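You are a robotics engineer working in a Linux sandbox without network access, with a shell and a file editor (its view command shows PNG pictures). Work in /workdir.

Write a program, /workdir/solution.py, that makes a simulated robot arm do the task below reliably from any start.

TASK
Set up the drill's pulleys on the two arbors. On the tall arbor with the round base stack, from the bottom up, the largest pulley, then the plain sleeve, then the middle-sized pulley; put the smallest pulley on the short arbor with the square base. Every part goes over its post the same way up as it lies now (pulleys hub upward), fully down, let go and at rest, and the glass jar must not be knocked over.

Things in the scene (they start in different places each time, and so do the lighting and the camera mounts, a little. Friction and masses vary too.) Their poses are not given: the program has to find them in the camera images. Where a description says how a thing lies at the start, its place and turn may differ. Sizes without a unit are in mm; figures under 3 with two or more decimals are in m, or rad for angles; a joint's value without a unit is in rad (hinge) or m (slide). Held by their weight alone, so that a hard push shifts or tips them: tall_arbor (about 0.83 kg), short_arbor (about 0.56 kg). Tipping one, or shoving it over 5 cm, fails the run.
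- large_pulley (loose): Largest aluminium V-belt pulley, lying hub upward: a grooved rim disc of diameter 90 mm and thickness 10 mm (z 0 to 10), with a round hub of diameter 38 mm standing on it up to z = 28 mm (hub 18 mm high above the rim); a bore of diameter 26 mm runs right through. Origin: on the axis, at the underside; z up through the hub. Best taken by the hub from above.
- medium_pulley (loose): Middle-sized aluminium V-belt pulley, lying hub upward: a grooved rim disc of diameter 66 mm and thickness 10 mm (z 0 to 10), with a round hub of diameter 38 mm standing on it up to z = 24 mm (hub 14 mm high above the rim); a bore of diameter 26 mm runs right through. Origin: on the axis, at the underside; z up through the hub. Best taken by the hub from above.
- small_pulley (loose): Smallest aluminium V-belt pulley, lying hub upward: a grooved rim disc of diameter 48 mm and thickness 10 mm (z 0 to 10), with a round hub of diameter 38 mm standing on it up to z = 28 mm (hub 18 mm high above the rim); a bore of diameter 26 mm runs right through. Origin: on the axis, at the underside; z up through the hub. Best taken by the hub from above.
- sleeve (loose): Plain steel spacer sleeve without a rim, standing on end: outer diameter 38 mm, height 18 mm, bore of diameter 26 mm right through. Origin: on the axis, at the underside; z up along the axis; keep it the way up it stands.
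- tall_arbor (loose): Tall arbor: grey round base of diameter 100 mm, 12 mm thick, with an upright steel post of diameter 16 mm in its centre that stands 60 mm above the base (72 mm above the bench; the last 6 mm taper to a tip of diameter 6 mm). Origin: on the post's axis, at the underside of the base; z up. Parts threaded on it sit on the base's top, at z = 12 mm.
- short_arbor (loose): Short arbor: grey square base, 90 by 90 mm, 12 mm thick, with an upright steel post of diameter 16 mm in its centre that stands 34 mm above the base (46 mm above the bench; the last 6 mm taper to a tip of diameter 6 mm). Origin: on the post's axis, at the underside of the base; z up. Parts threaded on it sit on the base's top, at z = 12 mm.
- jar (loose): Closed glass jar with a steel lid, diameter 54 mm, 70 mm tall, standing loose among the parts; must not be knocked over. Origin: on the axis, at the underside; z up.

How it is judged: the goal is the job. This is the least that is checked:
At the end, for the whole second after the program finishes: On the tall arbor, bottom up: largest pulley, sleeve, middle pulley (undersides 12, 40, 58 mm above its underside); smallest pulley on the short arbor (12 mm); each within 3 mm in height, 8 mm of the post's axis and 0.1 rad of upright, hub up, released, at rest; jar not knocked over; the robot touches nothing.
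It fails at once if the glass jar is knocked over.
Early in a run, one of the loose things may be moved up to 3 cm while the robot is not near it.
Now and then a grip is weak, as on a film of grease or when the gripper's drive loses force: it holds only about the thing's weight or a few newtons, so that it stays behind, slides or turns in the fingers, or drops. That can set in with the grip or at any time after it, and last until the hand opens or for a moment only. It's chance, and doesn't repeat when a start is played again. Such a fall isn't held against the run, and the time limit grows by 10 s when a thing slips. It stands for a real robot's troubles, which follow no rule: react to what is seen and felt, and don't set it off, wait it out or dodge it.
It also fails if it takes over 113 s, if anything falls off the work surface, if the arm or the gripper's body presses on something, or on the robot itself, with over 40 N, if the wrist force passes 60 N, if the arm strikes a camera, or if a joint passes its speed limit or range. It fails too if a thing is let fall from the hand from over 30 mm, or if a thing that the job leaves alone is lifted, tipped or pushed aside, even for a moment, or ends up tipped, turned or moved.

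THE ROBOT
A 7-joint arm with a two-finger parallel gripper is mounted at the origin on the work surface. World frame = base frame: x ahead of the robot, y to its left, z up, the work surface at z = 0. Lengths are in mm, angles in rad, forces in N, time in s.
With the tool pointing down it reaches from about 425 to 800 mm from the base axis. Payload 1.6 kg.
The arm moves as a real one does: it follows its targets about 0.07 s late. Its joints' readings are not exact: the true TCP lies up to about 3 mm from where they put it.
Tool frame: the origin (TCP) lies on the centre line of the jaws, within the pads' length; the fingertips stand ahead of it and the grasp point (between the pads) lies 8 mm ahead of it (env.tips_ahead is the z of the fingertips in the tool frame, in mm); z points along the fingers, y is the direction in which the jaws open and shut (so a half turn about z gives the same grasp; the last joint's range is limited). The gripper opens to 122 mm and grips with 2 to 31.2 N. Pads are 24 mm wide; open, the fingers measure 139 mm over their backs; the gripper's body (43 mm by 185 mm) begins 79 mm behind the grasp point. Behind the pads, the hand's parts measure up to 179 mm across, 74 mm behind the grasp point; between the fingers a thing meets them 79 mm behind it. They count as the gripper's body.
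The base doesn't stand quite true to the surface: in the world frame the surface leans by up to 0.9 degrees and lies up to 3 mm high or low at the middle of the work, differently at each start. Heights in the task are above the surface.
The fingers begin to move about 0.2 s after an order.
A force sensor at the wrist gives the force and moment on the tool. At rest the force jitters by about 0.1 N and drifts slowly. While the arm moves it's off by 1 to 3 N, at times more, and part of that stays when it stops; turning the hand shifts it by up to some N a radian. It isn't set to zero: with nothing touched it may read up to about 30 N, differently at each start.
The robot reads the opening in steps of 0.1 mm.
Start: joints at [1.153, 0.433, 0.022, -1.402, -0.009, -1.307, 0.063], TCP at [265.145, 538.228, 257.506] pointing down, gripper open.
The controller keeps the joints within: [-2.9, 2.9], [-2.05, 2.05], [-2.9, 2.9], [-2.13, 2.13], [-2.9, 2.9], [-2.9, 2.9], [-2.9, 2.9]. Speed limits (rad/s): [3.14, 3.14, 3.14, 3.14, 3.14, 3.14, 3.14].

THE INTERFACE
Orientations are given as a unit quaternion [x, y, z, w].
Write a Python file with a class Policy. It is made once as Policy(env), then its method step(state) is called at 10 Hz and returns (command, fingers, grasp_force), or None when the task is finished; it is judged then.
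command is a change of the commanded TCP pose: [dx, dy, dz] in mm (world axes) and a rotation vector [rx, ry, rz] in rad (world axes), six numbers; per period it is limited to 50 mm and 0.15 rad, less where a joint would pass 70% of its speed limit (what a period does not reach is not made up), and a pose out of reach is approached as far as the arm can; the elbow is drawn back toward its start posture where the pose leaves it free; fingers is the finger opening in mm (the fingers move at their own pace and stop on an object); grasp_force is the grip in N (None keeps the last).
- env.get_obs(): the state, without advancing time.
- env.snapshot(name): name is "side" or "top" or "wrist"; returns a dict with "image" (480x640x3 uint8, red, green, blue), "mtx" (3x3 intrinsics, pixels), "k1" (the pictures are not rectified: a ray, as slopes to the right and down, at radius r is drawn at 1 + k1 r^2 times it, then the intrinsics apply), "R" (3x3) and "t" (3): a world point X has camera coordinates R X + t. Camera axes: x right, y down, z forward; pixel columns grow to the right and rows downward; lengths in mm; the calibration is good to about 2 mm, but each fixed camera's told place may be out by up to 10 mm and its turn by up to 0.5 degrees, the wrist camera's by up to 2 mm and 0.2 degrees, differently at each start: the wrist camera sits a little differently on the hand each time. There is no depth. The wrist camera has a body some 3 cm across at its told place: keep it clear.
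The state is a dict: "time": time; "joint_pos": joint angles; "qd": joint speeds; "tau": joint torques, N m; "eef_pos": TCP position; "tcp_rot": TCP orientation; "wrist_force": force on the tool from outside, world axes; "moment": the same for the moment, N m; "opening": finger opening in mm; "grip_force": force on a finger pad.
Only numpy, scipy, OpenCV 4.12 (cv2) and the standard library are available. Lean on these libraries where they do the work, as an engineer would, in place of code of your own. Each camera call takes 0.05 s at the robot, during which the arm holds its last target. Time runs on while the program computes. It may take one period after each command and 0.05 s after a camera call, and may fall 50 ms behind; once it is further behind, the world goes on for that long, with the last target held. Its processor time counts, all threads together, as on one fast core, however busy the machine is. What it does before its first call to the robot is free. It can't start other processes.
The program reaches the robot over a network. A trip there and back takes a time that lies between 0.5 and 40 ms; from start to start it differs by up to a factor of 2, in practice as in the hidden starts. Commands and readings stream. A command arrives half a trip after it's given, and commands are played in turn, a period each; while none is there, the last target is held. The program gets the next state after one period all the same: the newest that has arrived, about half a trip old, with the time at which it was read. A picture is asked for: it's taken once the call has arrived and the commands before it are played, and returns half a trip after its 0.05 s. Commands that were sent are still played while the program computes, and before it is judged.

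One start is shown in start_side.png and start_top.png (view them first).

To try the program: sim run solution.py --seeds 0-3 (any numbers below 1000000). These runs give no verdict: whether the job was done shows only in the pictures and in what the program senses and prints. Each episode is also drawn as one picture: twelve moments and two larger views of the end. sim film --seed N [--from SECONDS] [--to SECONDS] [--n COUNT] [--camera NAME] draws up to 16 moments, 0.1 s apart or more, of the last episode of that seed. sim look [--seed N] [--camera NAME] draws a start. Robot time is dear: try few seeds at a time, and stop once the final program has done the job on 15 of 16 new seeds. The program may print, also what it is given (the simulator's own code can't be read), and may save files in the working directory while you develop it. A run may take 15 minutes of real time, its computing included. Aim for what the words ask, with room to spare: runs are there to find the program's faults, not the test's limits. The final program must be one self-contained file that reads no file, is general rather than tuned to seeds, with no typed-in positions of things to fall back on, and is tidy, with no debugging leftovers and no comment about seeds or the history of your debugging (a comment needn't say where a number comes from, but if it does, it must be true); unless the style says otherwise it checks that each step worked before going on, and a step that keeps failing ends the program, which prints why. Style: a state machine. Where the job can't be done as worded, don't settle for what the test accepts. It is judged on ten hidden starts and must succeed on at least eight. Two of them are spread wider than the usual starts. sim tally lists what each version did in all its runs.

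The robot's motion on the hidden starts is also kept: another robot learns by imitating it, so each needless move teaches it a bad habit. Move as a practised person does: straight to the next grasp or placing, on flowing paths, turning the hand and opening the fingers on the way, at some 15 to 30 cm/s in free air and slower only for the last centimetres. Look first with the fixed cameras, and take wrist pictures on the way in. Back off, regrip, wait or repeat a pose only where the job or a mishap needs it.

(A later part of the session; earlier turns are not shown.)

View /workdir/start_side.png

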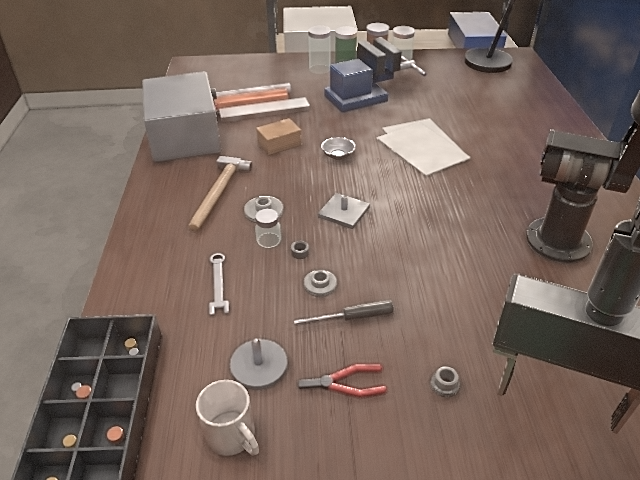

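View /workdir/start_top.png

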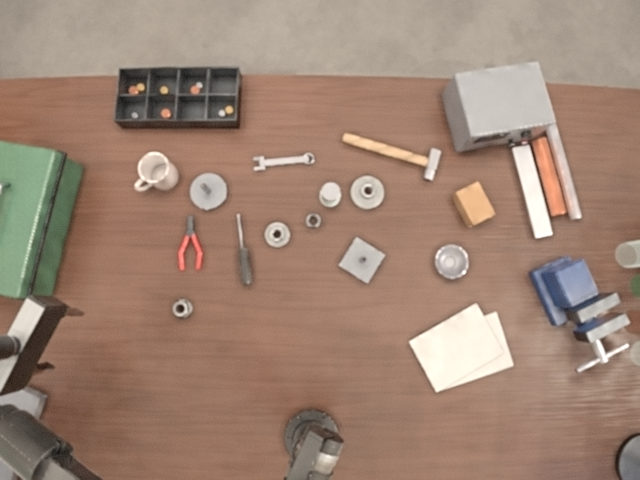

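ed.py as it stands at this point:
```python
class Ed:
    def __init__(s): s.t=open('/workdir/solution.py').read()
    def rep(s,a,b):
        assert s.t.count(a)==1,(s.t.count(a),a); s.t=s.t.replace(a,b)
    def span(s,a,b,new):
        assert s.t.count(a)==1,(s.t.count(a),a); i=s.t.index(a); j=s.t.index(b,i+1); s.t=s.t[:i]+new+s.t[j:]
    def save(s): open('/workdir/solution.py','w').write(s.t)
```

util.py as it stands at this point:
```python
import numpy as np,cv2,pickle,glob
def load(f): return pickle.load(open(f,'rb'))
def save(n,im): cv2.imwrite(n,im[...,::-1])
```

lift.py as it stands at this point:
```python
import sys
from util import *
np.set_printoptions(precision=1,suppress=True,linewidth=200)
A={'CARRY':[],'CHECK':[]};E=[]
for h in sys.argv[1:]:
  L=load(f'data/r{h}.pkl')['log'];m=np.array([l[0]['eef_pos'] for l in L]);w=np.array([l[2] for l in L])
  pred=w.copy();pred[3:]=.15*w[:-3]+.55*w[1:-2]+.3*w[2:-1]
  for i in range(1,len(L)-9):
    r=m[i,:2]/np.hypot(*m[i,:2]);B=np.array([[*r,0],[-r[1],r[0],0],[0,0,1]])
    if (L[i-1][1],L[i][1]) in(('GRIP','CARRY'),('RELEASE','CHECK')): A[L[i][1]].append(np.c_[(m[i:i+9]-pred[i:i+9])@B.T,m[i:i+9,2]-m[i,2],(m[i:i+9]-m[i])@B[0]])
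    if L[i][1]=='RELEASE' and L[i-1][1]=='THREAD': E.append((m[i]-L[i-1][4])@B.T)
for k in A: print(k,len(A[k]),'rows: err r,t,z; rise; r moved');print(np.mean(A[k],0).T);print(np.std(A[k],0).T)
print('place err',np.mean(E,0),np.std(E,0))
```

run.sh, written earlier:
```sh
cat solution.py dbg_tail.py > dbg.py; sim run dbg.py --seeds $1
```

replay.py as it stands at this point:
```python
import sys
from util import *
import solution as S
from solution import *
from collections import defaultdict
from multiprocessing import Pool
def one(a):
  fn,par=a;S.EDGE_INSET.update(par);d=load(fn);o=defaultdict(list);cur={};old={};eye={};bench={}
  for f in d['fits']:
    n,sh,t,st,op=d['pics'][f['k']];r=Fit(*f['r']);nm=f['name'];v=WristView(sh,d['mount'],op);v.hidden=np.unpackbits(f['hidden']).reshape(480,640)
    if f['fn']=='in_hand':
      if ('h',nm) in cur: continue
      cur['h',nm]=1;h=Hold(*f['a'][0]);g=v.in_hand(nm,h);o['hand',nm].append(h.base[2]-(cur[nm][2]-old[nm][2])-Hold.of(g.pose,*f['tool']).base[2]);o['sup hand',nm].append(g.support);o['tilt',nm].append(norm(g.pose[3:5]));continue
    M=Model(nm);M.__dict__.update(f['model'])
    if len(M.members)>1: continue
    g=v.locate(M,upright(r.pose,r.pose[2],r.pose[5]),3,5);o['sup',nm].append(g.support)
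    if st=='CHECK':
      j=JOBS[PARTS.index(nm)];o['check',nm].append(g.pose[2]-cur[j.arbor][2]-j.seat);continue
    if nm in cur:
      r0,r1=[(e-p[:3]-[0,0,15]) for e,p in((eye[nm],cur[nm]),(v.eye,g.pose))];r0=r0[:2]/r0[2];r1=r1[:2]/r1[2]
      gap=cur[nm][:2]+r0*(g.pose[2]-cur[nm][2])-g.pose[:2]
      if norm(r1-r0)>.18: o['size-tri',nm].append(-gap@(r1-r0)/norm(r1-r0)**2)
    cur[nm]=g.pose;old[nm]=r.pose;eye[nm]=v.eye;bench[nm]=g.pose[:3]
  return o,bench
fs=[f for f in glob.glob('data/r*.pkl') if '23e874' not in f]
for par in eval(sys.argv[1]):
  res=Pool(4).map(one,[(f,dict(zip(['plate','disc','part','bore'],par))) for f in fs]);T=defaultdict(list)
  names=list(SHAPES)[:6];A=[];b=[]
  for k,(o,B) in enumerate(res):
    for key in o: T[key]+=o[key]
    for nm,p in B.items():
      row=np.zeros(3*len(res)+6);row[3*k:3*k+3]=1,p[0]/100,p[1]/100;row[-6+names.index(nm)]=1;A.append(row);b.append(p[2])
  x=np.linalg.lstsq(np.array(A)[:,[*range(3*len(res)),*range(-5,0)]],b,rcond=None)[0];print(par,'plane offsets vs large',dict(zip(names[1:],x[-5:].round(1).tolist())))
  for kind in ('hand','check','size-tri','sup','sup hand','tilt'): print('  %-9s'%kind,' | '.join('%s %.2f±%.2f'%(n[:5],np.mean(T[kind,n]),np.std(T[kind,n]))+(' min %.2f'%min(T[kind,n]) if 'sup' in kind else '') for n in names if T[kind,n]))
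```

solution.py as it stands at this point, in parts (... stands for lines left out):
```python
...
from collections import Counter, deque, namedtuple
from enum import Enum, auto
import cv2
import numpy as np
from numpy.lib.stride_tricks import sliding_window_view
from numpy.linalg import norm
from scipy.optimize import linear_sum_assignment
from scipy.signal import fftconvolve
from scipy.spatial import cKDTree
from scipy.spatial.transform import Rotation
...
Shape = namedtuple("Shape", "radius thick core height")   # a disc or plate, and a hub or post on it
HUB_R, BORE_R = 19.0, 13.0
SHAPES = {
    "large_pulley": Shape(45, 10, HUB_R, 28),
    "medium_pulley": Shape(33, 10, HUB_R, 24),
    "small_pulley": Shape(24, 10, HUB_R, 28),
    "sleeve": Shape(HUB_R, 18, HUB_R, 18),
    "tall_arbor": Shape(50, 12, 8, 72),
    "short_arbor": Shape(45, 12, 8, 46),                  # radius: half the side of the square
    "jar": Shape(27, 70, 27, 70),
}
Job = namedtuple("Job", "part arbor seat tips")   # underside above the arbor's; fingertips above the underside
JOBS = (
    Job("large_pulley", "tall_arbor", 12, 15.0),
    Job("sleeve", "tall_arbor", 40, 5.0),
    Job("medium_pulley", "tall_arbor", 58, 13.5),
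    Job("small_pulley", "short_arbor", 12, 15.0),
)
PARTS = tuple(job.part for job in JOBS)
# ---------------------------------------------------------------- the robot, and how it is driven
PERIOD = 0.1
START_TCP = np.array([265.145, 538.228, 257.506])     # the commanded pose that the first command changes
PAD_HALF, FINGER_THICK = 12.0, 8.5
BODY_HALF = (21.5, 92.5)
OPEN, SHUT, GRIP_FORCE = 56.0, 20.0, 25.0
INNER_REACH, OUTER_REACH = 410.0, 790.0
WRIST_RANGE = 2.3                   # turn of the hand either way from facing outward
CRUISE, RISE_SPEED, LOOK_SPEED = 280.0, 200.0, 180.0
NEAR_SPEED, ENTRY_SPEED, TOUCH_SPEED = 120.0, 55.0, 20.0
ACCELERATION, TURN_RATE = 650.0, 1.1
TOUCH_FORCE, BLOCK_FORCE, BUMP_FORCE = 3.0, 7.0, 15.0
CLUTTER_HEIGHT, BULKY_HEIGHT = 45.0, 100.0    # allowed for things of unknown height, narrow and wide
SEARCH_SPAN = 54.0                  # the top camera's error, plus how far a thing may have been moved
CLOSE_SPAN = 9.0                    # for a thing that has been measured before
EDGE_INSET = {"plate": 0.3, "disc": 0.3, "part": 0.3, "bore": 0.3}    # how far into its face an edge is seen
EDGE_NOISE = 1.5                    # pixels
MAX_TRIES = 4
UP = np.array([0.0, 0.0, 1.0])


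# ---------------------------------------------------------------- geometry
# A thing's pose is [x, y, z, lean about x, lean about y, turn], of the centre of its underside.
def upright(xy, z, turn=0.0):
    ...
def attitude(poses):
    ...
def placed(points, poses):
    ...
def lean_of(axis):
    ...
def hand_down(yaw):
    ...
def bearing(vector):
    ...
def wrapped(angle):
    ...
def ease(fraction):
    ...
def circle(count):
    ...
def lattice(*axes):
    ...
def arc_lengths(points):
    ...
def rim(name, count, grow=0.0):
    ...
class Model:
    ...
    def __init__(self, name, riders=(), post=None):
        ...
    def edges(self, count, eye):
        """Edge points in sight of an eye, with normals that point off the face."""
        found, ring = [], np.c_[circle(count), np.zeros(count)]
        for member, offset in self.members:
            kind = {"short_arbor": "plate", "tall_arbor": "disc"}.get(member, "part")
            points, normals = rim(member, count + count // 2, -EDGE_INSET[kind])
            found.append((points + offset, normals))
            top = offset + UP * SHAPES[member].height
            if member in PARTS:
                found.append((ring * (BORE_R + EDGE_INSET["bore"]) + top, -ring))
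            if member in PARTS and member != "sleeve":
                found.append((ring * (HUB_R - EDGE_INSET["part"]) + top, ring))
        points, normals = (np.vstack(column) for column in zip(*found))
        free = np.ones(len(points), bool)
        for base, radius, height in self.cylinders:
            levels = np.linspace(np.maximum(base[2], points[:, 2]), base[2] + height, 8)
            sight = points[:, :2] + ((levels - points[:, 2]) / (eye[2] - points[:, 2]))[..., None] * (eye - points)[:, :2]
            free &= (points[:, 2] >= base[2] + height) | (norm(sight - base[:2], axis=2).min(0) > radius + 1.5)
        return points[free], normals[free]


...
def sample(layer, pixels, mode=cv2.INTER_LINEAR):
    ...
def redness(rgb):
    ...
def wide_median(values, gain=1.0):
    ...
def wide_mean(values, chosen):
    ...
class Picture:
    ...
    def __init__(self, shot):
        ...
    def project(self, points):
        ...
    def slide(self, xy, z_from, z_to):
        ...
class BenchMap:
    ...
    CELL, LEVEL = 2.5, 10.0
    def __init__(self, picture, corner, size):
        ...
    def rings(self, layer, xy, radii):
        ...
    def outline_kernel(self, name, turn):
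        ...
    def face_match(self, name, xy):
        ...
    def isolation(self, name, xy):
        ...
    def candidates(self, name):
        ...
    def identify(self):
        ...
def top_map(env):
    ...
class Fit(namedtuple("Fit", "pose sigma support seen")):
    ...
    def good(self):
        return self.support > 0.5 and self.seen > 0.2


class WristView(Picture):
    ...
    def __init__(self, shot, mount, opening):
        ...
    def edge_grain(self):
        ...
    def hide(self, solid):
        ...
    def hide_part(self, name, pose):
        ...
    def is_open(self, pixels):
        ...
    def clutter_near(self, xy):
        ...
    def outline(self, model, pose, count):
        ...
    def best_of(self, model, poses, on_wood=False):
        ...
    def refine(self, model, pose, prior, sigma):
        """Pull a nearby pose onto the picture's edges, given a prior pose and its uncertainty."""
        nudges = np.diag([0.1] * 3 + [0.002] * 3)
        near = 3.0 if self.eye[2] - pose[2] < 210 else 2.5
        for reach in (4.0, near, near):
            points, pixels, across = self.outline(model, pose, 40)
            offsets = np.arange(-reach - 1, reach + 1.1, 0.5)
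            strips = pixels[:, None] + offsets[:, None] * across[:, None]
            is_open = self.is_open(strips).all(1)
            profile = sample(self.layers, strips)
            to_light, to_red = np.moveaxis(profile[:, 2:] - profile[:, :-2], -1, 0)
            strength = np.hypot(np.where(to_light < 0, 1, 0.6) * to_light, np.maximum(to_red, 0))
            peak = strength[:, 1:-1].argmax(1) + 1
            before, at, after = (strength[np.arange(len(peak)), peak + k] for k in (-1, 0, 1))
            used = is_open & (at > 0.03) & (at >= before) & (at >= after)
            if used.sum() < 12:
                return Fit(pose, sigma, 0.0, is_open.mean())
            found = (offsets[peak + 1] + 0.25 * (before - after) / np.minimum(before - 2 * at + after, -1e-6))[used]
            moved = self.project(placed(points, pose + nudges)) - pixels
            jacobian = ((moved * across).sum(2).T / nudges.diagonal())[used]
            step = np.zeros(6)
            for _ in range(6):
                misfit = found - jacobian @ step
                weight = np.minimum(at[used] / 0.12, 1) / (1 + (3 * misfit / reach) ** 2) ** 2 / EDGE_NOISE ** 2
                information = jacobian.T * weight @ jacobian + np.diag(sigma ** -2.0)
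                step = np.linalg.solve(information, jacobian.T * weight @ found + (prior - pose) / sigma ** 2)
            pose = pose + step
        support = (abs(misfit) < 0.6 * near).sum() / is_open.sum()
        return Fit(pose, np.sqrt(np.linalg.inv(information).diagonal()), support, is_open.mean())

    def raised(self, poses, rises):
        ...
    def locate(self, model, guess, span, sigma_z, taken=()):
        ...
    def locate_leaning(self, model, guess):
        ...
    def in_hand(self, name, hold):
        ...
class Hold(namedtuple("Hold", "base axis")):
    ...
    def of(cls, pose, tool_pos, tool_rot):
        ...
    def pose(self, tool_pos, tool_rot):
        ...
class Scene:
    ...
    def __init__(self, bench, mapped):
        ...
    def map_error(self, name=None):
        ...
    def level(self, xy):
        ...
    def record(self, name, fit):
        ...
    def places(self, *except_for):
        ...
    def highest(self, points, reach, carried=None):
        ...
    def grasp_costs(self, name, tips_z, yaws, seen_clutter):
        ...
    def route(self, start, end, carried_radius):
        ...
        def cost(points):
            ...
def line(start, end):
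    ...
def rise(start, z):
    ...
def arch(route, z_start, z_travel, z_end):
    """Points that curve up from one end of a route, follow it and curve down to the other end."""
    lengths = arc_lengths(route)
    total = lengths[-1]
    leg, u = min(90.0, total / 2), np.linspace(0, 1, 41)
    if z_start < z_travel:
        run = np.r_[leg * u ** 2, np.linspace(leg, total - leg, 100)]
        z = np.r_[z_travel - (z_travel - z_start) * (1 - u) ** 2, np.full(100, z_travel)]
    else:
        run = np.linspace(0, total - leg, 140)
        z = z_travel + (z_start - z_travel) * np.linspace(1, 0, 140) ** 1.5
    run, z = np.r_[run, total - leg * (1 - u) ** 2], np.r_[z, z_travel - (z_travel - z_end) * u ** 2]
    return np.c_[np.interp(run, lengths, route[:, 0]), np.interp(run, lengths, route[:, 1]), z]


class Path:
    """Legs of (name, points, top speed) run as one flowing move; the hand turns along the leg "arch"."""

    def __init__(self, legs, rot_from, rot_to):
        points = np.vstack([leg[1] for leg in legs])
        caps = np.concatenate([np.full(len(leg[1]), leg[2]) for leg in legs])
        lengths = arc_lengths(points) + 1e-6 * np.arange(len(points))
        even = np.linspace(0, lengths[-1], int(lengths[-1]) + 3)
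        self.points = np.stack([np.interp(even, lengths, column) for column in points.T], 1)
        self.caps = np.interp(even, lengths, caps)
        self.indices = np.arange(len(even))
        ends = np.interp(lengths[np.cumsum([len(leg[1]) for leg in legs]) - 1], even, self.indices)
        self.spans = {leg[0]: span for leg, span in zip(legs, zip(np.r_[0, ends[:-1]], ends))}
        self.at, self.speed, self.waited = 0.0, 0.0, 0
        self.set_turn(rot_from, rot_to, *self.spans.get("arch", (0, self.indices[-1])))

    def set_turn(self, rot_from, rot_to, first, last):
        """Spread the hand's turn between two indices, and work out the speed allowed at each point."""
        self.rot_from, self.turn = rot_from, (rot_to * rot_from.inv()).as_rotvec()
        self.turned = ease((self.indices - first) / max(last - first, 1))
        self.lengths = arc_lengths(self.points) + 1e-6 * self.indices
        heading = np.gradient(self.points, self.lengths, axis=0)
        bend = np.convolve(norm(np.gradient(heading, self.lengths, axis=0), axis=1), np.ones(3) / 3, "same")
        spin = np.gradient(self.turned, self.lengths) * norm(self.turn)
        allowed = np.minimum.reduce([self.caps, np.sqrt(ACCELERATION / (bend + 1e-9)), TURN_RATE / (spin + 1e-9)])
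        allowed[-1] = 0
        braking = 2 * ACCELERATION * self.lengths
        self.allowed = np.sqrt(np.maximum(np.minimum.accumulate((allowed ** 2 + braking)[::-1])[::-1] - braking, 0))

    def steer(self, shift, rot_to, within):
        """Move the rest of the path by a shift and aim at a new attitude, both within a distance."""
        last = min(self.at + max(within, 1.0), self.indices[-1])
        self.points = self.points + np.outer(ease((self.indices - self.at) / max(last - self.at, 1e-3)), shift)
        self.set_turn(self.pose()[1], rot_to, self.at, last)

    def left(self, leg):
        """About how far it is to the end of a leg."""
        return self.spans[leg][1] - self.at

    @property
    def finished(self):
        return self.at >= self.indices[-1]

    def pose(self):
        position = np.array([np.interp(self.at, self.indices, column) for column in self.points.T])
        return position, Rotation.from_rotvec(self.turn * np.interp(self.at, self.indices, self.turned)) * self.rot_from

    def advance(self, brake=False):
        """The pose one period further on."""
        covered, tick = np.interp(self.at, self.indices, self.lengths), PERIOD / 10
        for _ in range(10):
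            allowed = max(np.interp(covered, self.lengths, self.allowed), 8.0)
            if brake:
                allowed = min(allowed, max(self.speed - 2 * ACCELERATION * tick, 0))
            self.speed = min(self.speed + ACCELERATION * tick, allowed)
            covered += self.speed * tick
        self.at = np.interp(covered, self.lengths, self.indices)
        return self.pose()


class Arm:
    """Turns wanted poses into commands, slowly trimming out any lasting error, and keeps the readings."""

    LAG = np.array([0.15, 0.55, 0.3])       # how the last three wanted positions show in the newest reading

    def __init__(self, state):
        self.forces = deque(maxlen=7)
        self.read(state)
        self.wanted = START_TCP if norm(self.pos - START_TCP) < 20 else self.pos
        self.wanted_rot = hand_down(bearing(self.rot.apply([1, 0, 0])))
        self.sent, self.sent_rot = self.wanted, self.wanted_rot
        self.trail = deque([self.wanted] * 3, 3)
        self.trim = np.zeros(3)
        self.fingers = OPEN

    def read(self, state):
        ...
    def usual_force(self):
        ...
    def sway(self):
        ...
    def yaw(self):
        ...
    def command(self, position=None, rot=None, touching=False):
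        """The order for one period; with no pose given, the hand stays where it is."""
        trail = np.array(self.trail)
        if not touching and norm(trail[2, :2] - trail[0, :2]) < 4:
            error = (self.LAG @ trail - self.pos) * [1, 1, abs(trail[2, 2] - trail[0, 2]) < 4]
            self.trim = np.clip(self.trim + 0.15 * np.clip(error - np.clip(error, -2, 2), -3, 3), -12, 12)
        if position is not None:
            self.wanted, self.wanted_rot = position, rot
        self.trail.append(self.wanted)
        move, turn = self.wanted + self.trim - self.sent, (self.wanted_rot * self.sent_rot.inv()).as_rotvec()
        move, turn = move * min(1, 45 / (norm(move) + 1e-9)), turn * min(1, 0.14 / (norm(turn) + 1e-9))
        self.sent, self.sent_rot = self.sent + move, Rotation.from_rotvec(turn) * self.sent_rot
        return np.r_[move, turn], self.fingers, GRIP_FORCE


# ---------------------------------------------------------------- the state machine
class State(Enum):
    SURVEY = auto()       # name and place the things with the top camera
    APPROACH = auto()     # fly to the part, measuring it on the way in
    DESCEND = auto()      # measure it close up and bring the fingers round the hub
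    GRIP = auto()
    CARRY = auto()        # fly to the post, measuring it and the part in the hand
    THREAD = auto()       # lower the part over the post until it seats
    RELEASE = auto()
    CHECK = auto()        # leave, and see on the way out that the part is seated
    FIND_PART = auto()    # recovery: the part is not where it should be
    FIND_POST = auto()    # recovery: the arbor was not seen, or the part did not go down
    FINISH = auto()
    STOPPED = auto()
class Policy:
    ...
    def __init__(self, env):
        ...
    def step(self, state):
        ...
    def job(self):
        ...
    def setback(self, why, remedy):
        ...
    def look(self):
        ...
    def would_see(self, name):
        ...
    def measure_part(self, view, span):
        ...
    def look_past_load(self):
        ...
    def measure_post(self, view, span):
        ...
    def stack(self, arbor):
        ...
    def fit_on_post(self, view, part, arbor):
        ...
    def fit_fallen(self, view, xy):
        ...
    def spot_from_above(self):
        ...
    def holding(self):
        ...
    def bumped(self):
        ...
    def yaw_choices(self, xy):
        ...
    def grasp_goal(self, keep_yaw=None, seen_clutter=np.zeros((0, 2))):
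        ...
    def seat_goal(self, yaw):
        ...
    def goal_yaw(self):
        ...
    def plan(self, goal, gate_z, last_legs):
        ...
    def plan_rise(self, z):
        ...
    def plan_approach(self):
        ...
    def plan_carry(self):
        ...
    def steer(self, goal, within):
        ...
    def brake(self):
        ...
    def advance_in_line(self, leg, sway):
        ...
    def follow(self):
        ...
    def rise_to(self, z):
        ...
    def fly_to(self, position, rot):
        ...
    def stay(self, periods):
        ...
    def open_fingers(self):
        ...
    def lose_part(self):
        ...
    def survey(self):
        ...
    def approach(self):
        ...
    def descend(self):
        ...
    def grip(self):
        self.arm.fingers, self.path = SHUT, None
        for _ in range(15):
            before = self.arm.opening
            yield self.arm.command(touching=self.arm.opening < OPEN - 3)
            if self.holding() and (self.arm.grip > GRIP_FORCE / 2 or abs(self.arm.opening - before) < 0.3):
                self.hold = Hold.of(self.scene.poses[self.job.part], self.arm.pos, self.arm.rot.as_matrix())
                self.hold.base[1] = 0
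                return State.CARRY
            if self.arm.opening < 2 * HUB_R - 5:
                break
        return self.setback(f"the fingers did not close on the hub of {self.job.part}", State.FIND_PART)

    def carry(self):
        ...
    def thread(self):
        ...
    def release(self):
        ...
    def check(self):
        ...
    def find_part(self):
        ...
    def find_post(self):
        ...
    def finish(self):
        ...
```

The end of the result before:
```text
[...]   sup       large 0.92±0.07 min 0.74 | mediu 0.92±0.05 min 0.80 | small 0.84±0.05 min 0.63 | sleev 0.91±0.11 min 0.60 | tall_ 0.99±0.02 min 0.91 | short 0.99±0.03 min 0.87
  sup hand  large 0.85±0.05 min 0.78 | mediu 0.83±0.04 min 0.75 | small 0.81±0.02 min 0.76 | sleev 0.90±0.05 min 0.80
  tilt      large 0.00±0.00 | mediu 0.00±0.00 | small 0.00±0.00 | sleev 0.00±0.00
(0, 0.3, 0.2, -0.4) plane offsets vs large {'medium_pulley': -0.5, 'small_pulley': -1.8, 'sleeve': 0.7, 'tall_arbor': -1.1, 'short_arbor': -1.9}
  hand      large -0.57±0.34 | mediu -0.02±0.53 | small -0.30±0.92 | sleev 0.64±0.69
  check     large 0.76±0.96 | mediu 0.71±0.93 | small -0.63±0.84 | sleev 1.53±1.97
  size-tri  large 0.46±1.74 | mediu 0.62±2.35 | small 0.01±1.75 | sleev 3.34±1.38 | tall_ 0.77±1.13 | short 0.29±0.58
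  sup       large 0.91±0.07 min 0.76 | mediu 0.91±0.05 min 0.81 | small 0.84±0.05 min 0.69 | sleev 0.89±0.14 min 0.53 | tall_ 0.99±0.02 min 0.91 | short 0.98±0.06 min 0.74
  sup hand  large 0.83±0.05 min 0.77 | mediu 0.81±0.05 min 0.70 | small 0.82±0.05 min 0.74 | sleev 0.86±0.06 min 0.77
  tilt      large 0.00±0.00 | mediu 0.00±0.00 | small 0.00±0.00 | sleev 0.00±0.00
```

```bash
cd /workdir; python3 - <<'E'
from ed import Ed
e=Ed()
e.span('EDGE_INSET = {','EDGE_NOISE','''# How far into its face a rounded edge shows in a picture: (outer edges, bore).
EDGE_INSET = {"sleeve": (0.15, 0.15), "tall_arbor": (0.35, 0), "short_arbor": (0.05, 0),
              "large_pulley": (0.25, -0.2), "medium_pulley": (0.25, -0.2), "small_pulley": (0.35, -0.3)}
''')
e.span('            kind = {"short','            found.append((points + offset','''            outer_inset, bore_inset = EDGE_INSET[member]
            points, normals = rim(member, count + count // 2, -outer_inset)
''')
e.rep('EDGE_INSET["bore"]','bore_inset');e.rep('EDGE_INSET["part"]','outer_inset')
e.rep('''    LAG = np.array([0.15, 0.55, 0.3])       # how the last three wanted positions show in the newest reading
''','''    LAG = np.array([0.15, 0.55, 0.3])       # how the last three wanted positions show in the newest reading
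    LIFT_LEAD = (3.0, 5.0, 3.0, 1.0)        # up and outward, per period: the shoulder sticks as a lift starts
''')
e.rep('''        self.trim = np.zeros(3)
''','''        self.trim = np.zeros(3)
        self.lead, self.came_down = deque(), False
''')
e.span('        if position is not None:\n            self.wanted','        move, turn = move *','''        if position is not None:
            climb = position[2] - self.wanted[2]
            if self.came_down and climb > 1:
                self.lead = deque(self.LIFT_LEAD)
            if abs(climb) > 1:
                self.came_down = climb < 0
            self.wanted, self.wanted_rot = position, rot
        self.trail.append(self.wanted)
        lead = (self.lead.popleft() if self.lead else 0) * np.r_[self.wanted[:2] / norm(self.wanted[:2]), 1]
        move, turn = self.wanted + self.trim + lead - self.sent, (self.wanted_rot * self.sent_rot.inv()).as_rotvec()
''')
e.save()
E
python3 replay.py "[()]"; cat > fp.py <<'E'
from util import *
from solution import *
from collections import defaultdict
np.set_printoptions(precision=2,suppress=True,linewidth=200)
T=defaultdict(list);rng=np.random.default_rng(0);Q=[]
for fn in glob.glob('data/r*.pkl'):
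  d=load(fn);Q+=[[np.hypot(*l[0]['eef_pos'][:2]),l[0]['eef_pos'][2],l[0]['joint_pos'][3]] for l in d['log']]
  if '23e874' in fn: continue
  for f in d['fits']:
    n,sh,t,st,op=d['pics'][f['k']];r=Fit(*f['r']);nm=f['name']
    if st not in('APPROACH','DESCEND'): continue
    v=WristView(sh,d['mount'],op)
    for o in PARTS:
      if o!=nm: g=v.locate(Model(o),r.pose,20,3);T[o,'on',nm].append(g.support)
    for k in range(3):
      a=rng.uniform(0,7);p=r.pose+np.r_[np.cos(a)*70,np.sin(a)*70,0,0,0,0];g=v.locate(Model(nm),p,25,3)
      if g.seen>.2:T[nm,'off'].append(g.support)
for k in sorted(T): print(k,np.percentile(T[k],[50,90,100]))
Q=np.array(Q);Q=Q[(Q[:,0]<480)&(Q[:,1]<140)];c=np.linalg.lstsq(np.c_[np.ones(len(Q)),Q[:,:2]],Q[:,2],rcond=None)[0];print(Q[:,2].min(),[(z,round((-2.13-c[0]-c[2]*z)/c[1])) for z in(24,34,50,120)])
E
python3 fp.py
```

```text
() plane offsets vs large {'medium_pulley': -0.5, 'small_pulley': -1.3, 'sleeve': -1.3, 'tall_arbor': -1.0, 'short_arbor': -1.7}
  hand      large -0.42±0.27 | mediu -0.27±0.58 | small -0.55±0.80 | sleev 0.26±0.63
  check     large 0.90±0.87 | mediu 0.28±0.84 | small -0.16±0.83 | sleev -0.66±1.57
  size-tri  large 0.48±1.74 | mediu 0.43±2.40 | small 0.54±1.56 | sleev 1.40±1.46 | tall_ 0.96±1.07 | short 0.50±0.60
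  sup       large 0.92±0.07 min 0.74 | mediu 0.91±0.04 min 0.79 | small 0.84±0.05 min 0.63 | sleev 0.93±0.08 min 0.69 | tall_ 0.99±0.02 min 0.91 | short 0.98±0.06 min 0.74
  sup hand  large 0.84±0.05 min 0.77 | mediu 0.82±0.05 min 0.75 | small 0.82±0.03 min 0.76 | sleev 0.91±0.04 min 0.82
  tilt      large 0.00±0.00 | mediu 0.00±0.00 | small 0.00±0.00 | sleev 0.00±0.00
('large_pulley', 'off') [0.16 0.29 0.37]
('large_pulley', 'on', 'medium_pulley') [0.59 0.64 0.65]
('large_pulley', 'on', 'sleeve') [0.64 0.68 0.69]
('large_pulley', 'on', 'small_pulley') [0.61 0.68 0.69]
('medium_pulley', 'off') [0.13 0.26 0.37]
('medium_pulley', 'on', 'large_pulley') [0.28 0.58 0.59]
('medium_pulley', 'on', 'sleeve') [0.61 0.66 0.69]
('medium_pulley', 'on', 'small_pulley') [0.35 0.67 0.76]
('sleeve', 'off') [0.15 0.33 0.5 ]
('sleeve', 'on', 'large_pulley') [0.96 1.   1.  ]
('sleeve', 'on', 'medium_pulley') [0.99 1.   1.  ]
('sleeve', 'on', 'small_pulley') [0.95 0.98 1.  ]
('small_pulley', 'off') [0.15 0.34 0.56]
('small_pulley', 'on', 'large_pulley') [0.67 0.7  0.71]
('small_pulley', 'on', 'medium_pulley') [0.31 0.42 0.51]
('small_pulley', 'on', 'sleeve') [0.74 0.77 0.77]
-2.1091394070939264 [(24, 419), (34, 415), (50, 409), (120, 383)]
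```

```bash
cd /workdir; python3 - <<'E'
from ed import Ed
e=Ed()
e.rep('self.support > 0.5','self.support > 0.55')
e.span('        lead = (self.lead.popleft()','        move, turn = move *','''        reach = norm(self.wanted[:2])
        outward = np.r_[self.wanted[:2] / reach, 0]
        lead = (self.lead.popleft() if self.lead else 0) * (outward + UP)
        too_near = np.interp(self.wanted[2], *NEAREST_UPRIGHT) - reach      # leaning the hand spares the elbow
        rot = Rotation.from_rotvec(np.cross(UP, outward) * np.clip(too_near / 300, 0, 0.2)) * self.wanted_rot
        move, turn = self.wanted + self.trim + lead - self.sent, (rot * self.sent_rot.inv()).as_rotvec()
''')
e.rep('WRIST_RANGE = 2.3','NEAREST_UPRIGHT = (0, 150), (432, 380)       # heights, and how near the base the hand can point straight down\nWRIST_RANGE = 2.3')
e.rep('self.hold.base[1] = 0','self.hold.base[1] = self.hold.axis[1] = 0       # the pads centre and square it')
e.save()
E
cat > fault_tail.py <<'E'

# ---- deliberate drops: {part: (state, leg, distance left)}
_Q = Policy
class Policy(_Q):
    done = set(); n = 0
    def step(s, st):
        c = super().step(st)
        if c is None: return c
        if s.jobs and s.job.part in FAULTS and s.job.part not in s.done and s.state.name in ('CARRY', 'THREAD') and s.path:
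            leg, d = FAULTS[s.job.part]
            if s.path.left(leg) < d: s.done.add(s.job.part); s.n = 2; print('t=%.1f drop' % s.now, s.job.part)
        if s.n: s.n -= 1; return c[0], 50.0, c[2]
        return c
E
cat > frun.sh <<'E'
(cat solution.py dbg_tail.py; echo "FAULTS=$2"; cat fault_tail.py) > fault.py; sim run fault.py --seeds $1
E
bash frun.sh 5-7 "dict(large_pulley=('arch',170),sleeve=('arch',150),medium_pulley=('aim',12),small_pulley=('arch',130))"
```

```text
seed 5: ran (35.86 s, 0.07 s of it while the program computed)
  peaks (forces smoothed over 0.04 s; joint_speed as a share of its limit): {'wrist_N': 9.98, 'joint_speed': 0.44}
  printed:
    t=4.4 drop large_pulley
    t=4.9 large_pulley slipped from the fingers; going to FIND_PART
    t=14.0 drop sleeve
    t=14.5 sleeve slipped from the fingers; going to FIND_PART
    t=23.6 drop medium_pulley
    medium_pulley slipped from the fingers over its post
    t=27.8 drop small_pulley
    t=28.3 small_pulley slipped from the fingers; going to FIND_PART
    all four parts are seated
    log 94acc4
seed 6: ran (41.87 s, 0.06 s of it while the program computed)
  peaks (forces smoothed over 0.04 s; joint_speed as a share of its limit): {'wrist_N': 8.47, 'joint_speed': 0.34}
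  printed:
    t=7.7 drop large_pulley
    t=8.2 large_pulley slipped from the fingers; going to FIND_PART
    t=16.9 drop sleeve
    t=17.4 sleeve slipped from the fingers; going to FIND_PART
    t=28.2 drop medium_pulley
    medium_pulley slipped from the fingers over its post
    t=33.5 drop small_pulley
    t=34.0 small_pulley slipped from the fingers; going to FIND_PART
    all four parts are seated
    log 5730d7
seed 7: ran (37.93 s, 0.13 s of it while the program computed)
  peaks (forces smoothed over 0.04 s; joint_speed as a share of its limit): {'wrist_N': 6.64, 'joint_speed': 0.42}
  printed:
    t=4.5 drop large_pulley
    t=5.0 large_pulley slipped from the fingers; going to FIND_PART
    t=14.9 drop sleeve
    t=15.4 sleeve slipped from the fingers; going to FIND_PART
    t=25.2 drop medium_pulley
    medium_pulley slipped from the fingers over its post
    t=30.3 drop small_pulley
    t=30.9 small_pulley slipped from the fingers; going to FIND_PART
    all four parts are seated
    log 5d7ac8
seed 5 drawn, picture: /workdir/pics/film_20_5.png
seed 6 drawn, picture: /workdir/pics/film_20_6.png
seed 7 drawn, picture: /workdir/pics/film_20_7.png
3 run
```

```bash
cd /workdir; python3 lift.py 94acc4 5730d7 5d7ac8; for h in 94acc4 5d7ac8 5730d7; do python3 ana.py $h | grep -E "FIND_PART l"; done
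```

View /workdir/m1.png

```bash
cd /workdir; bash frun.sh 10-13 "dict(large_pulley=('arch',115),sleeve=('arch',100),medium_pulley=('arch',110),small_pulley=('arch',95))"
```

```text
CARRY 21 rows: err r,t,z; rise; r moved
[[-0.3 -0.7 -1.5  1.2  0.5 -1.1 -0.6  0.2  1. ]
 [-0.7 -0.7 -0.7 -0.5 -0.3 -0.7 -1.6 -2.4 -2.9]
 [-0.5 -1.4 -2.2 -1.1 -0.4  0.6  1.6  2.   2.8]
 [ 0.   0.2  3.4 12.9 27.5 46.7 65.7 80.3 90.8]
 [ 0.  -0.4 -1.2  1.5  0.9 -0.5  0.2  1.2  1.9]]
[[ 0.8  1.   1.5  1.2  1.   0.7  1.3  1.6  1.6]
 [ 1.5  1.1  0.9  1.4  2.3  2.4  2.8  4.2  4.1]
 [ 0.8  0.8  1.5  1.8  1.9  1.2  1.3  1.4  2.1]
 [ 0.   0.3  1.5  1.9  2.1  1.7  3.8  6.8  8.1]
 [ 0.   0.7  2.1  1.7  1.2  1.9  4.4  9.7 17.6]]
CHECK 6 rows: err r,t,z; rise; r moved
[[ 1.  -0.8 -1.8  3.3  1.8 -1.  -0.2  0.3  0.9]
 [-0.6 -0.8 -0.8 -0.7 -0.8 -0.7 -0.8 -1.9 -4. ]
 [-1.4 -2.1 -1.8  0.3  1.9  1.9  1.8  2.9  3.6]
 [ 0.   0.4  4.7 15.1 29.3 42.2 51.4 58.7 63.8]
 [ 0.  -1.8 -2.9  2.2  0.8 -1.9 -0.2  2.8  7.3]]
[[ 0.6  0.7  0.6  0.8  0.4  0.3  1.7  1.2  0.8]
 [ 0.6  0.6  0.6  0.6  0.6  0.3  1.4  2.9  4.4]
 [ 0.8  0.7  0.7  1.1  0.4  0.2  0.9  1.3  1.6]
 [ 0.   0.3  0.5  1.1  1.3  4.3  8.7 11.1 13.5]
 [ 0.   0.6  0.5  0.4  0.8  0.8  1.6  6.8 16.5]]
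place err [ 0.3 -0.3  0.7] [0.3 1.  2.7]
  5.1 FIND_PART locate   large_pulley  [456.1 -74.   -1.7] [ 0. -0.] [0.3 0.2 0.9] sup 1.00 seen 0.96 dt 0.156 d [-1.   2.8 -0.7]
 14.7 FIND_PART locate   sleeve        [ 592.3 -120.3   -2.2] [ 0. -0.] [0.2 0.6 1.7] sup 0.92 seen 1.00 dt 0.048 d [-13.3  -8.7  -1. ]
 28.5 FIND_PART locate   small_pulley  [588.5 242.4   2.6] [-0.  0.] [0.4 0.9 2. ] sup 0.56 seen 1.00 dt 0.181 d [18.3  1.9  1.7]
 28.5 FIND_PART locate_leaning small_pulley  [587.2 250.3   9.1] [17.1  6.5] [0.4 1.2 1.8] sup 0.87 seen 0.97 dt 0.316 d [-1.3  7.9  8.2]
 28.5 FIND_PART locate   small_pulley  [590.8 317.6  13.6] [ 0. -0.] [50. 50.  3.] sup 0.00 seen 1.00 dt 0.012 d [-1.6 -1.8  0. ]
  5.2 FIND_PART locate   large_pulley  [647.6  69.4   6. ] [0. 0.] [0.4 0.4 1.7] sup 0.66 seen 1.00 dt 0.298 d [ 15.6 -16.3   1.6]
  5.2 FIND_PART locate_leaning large_pulley  [645.8  73.7  12.5] [6.9 6.6] [0.3 0.3 0.9] sup 0.99 seen 1.00 dt 0.332 d [-1.8  4.3  8.2]
 15.6 FIND_PART locate   sleeve        [588.8  16.1   5.1] [-0.  0.] [1.  0.7 2.6] sup 0.58 seen 1.00 dt 0.048 d [ 18.1 -45.9   1.3]
 15.6 FIND_PART locate_leaning sleeve        [593.5  15.3  11.5] [-13.1 -17.1] [1.4 1.  3.1] sup 0.90 seen 1.00 dt 0.122 d [ 4.7 -0.9  7.7]
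 31.1 FIND_PART locate   small_pulley  [ 621.3 -187.3    0.7] [-0. -0.] [0.8 0.5 1.8] sup 0.87 seen 0.95 dt 0.092 d [-2.7 15.5  0.4]
 31.1 FIND_PART locate   small_pulley  [ 675.2 -245.9   11.2] [-0. -0.] [0.6 0.8 3. ] sup 0.13 seen 1.00 dt 0.012 d [-1.7  1.2  0. ]
  8.3 FIND_PART locate   large_pulley  [505.5 130.2   1.8] [-0.  0.] [0.6 0.5 2. ] sup 0.33 seen 1.00 dt 0.068 d [92.4 47.3 -0.4]
  8.3 FIND_PART locate_leaning large_pulley  [506.5 129.4  11.7] [-5.   5.7] [0.4 0.3 1. ] sup 0.98 seen 1.00 dt 0.270 d [ 1.  -0.8  9.4]
 17.6 FIND_PART locate   sleeve        [475.8 163.4   4.6] [-0. -0.] [0.2 0.6 1.6] sup 1.00 seen 1.00 dt 0.092 d [-22.8   6.8   0.3]
 17.6 FIND_PART locate   sleeve        [411.8 193.9  43.4] [ 0. -0.] [0.7 0.7 2.5] sup 0.52 seen 1.00 dt 0.008 d [ 5.1  2.7 -1.9]
 34.2 FIND_PART locate   small_pulley  [648.9 210.8   4.1] [ 0. -0.] [0.5 0.2 1.5] sup 0.82 seen 1.00 dt 0.104 d [-4.1 -4.6  1.5]
 34.2 FIND_PART locate   small_pulley  [637.4 303.3  19.2] [0. 0.] [50. 50.  3.] sup 0.00 seen 0.57 dt 0.012 d [ 1.8 10.4  4.5]
```

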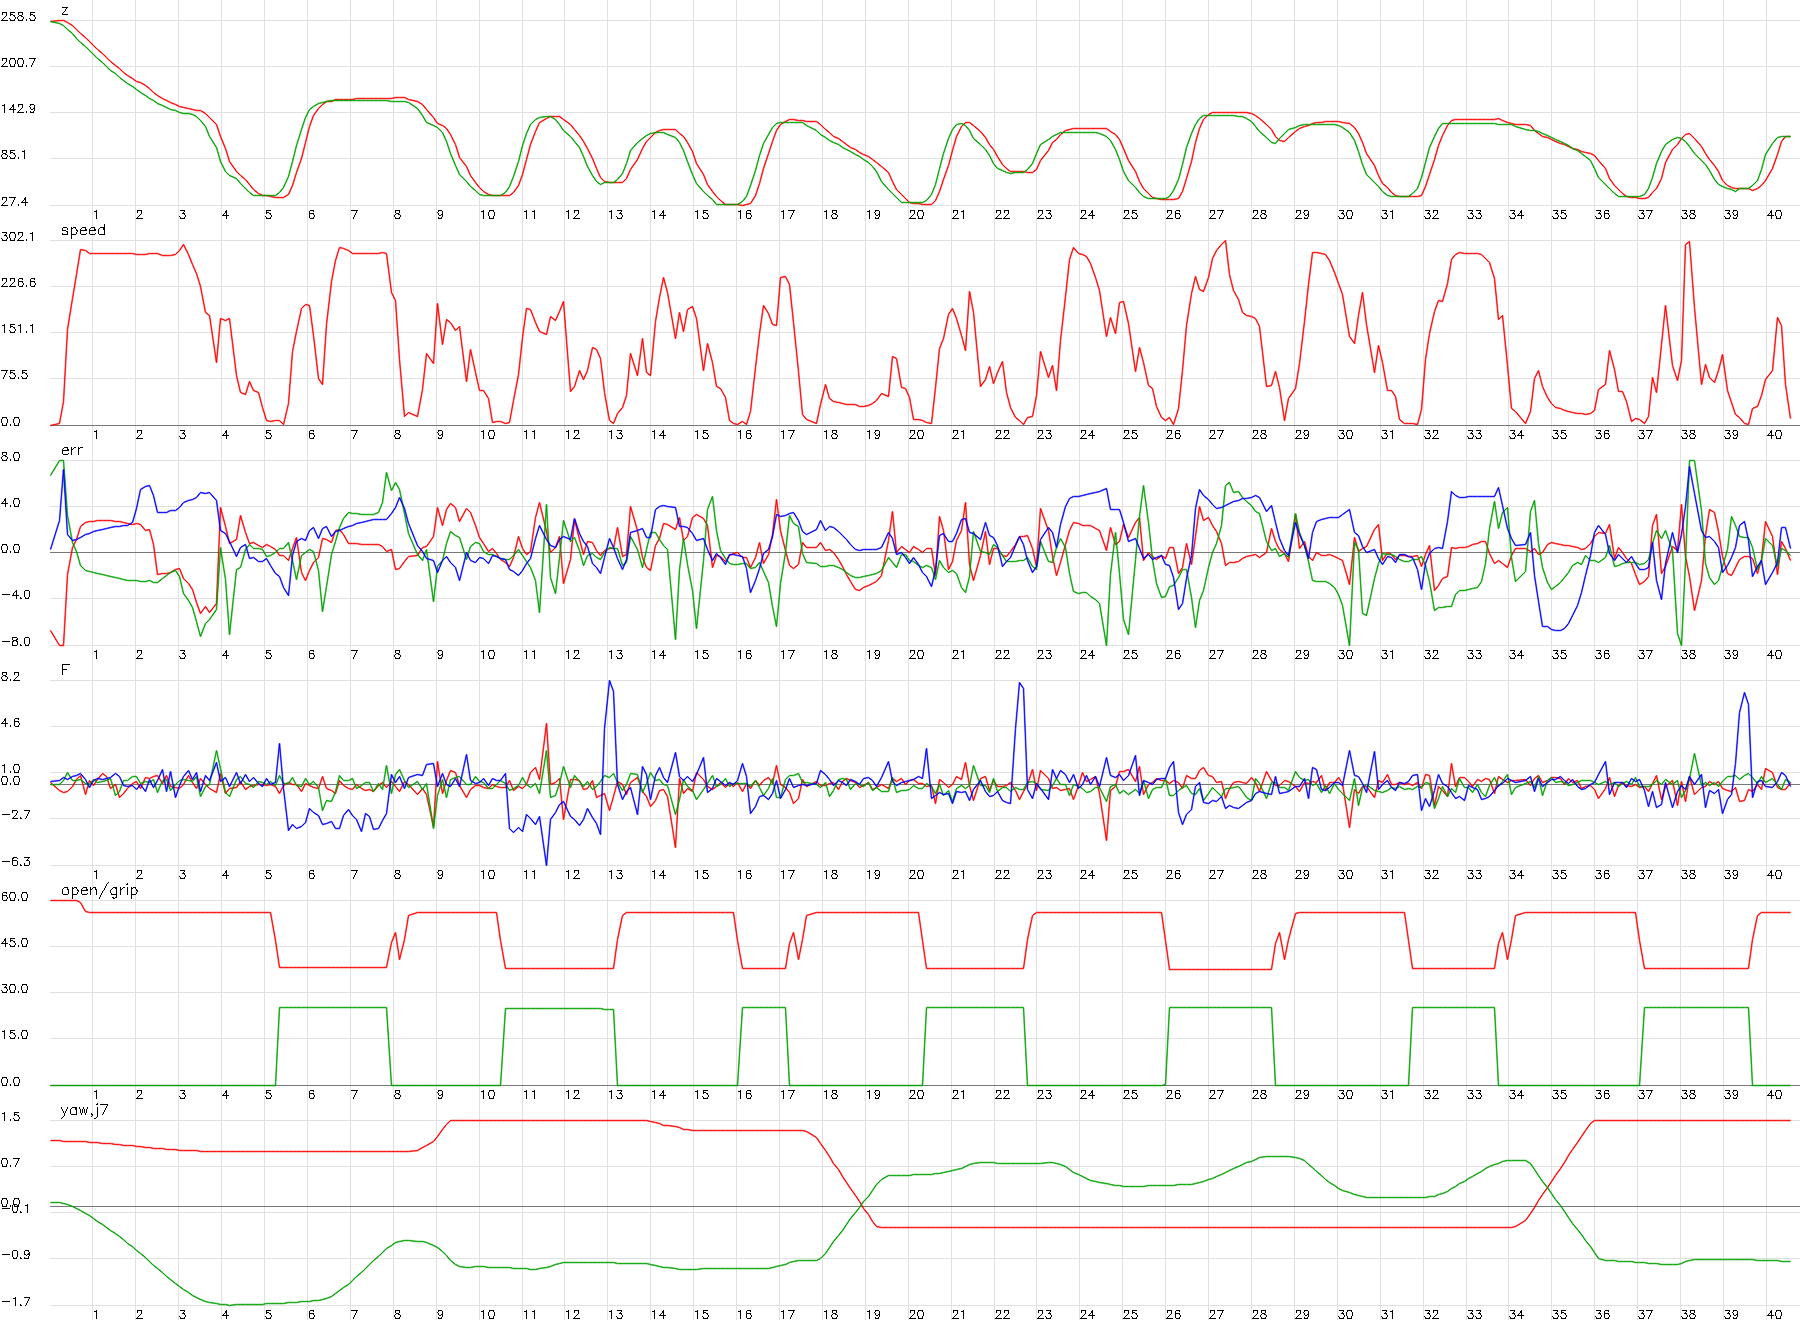

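```text
seed 10: ran (44.29 s, 0.23 s of it while the program computed)
  peaks (forces smoothed over 0.04 s; joint_speed as a share of its limit): {'wrist_N': 8.84, 'joint_speed': 0.32}
  printed:
    t=5.8 drop large_pulley
    t=6.2 large_pulley slipped from the fingers; going to FIND_PART
    t=14.7 drop sleeve
    t=15.2 sleeve slipped from the fingers; going to FIND_PART
    t=26.3 drop medium_pulley
    t=26.8 medium_pulley slipped from the fingers; going to FIND_PART
    t=36.6 drop small_pulley
    t=37.1 small_pulley slipped from the fingers; going to FIND_PART
    all four parts are seated
    log b90238
seed 11: ran (57.62 s, 0.5 s of it while the program computed)
  peaks (forces smoothed over 0.04 s; joint_speed as a share of its limit): {'wrist_N': 5.18, 'joint_speed': 0.42}
  printed:
    t=5.0 drop large_pulley
    t=5.5 large_pulley slipped from the fingers; going to FIND_PART
    t=16.3 drop sleeve
    t=16.8 sleeve slipped from the fingers; going to FIND_PART
    t=27.6 drop medium_pulley
    t=28.1 medium_pulley slipped from the fingers; going to FIND_PART
    t=38.1 drop small_pulley
    t=38.6 small_pulley slipped from the fingers; going to FIND_PART
    t=39.1 small_pulley is not in view hub upward; going to FIND_PART
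    t=41.0 small_pulley is not in view hub upward; going to FIND_PART
    t=50.1 small_pulley is not under the hand; going to FIND_PART
    t=52.1 small_pulley is not under the hand; going to FIND_PART
    t=54.1 small_pulley is not under the hand; going to FIND_PART
    t=55.4 small_pulley is not in view hub upward; going to FIND_PART
    t=56.3 stopped: small_pulley is not in view hub upward (FIND_PART failed 4 times)
    log 72cd11
seed 12: ran (42.67 s, 0.43 s of it while the program computed)
  peaks (forces smoothed over 0.04 s; joint_speed as a share of its limit): {'wrist_N': 6.69, 'joint_speed': 0.46}
  printed:
    t=5.2 drop large_pulley
    t=5.8 large_pulley slipped from the fingers; going to FIND_PART
    t=15.5 drop sleeve
    t=16.0 sleeve slipped from the fingers; going to FIND_PART
    t=24.2 drop medium_pulley
    t=24.7 medium_pulley slipped from the fingers; going to FIND_PART
    t=34.7 drop small_pulley
    t=35.2 small_pulley slipped from the fingers; going to FIND_PART
    all four parts are seated
    log d2e901
seed 13: ran (43.11 s, 0.5 s of it while the program computed)
  peaks (forces smoothed over 0.04 s; joint_speed as a share of its limit): {'wrist_N': 7.16, 'joint_speed': 0.5}
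  printed:
    t=5.3 drop large_pulley
    t=5.9 large_pulley slipped from the fingers; going to FIND_PART
    t=14.8 drop sleeve
    t=15.3 sleeve slipped from the fingers; going to FIND_PART
    t=25.6 drop medium_pulley
    t=26.1 medium_pulley slipped from the fingers; going to FIND_PART
    t=35.6 drop small_pulley
    t=36.1 small_pulley slipped from the fingers; going to FIND_PART
    all four parts are seated
    log c3c149
seed 10 drawn, picture: /workdir/pics/film_24_10.png
seed 11 drawn, picture: /workdir/pics/film_24_11.png
seed 12 drawn, picture: /workdir/pics/film_24_12.png
seed 13 drawn, picture: /workdir/pics/film_24_13.png
4 run
```

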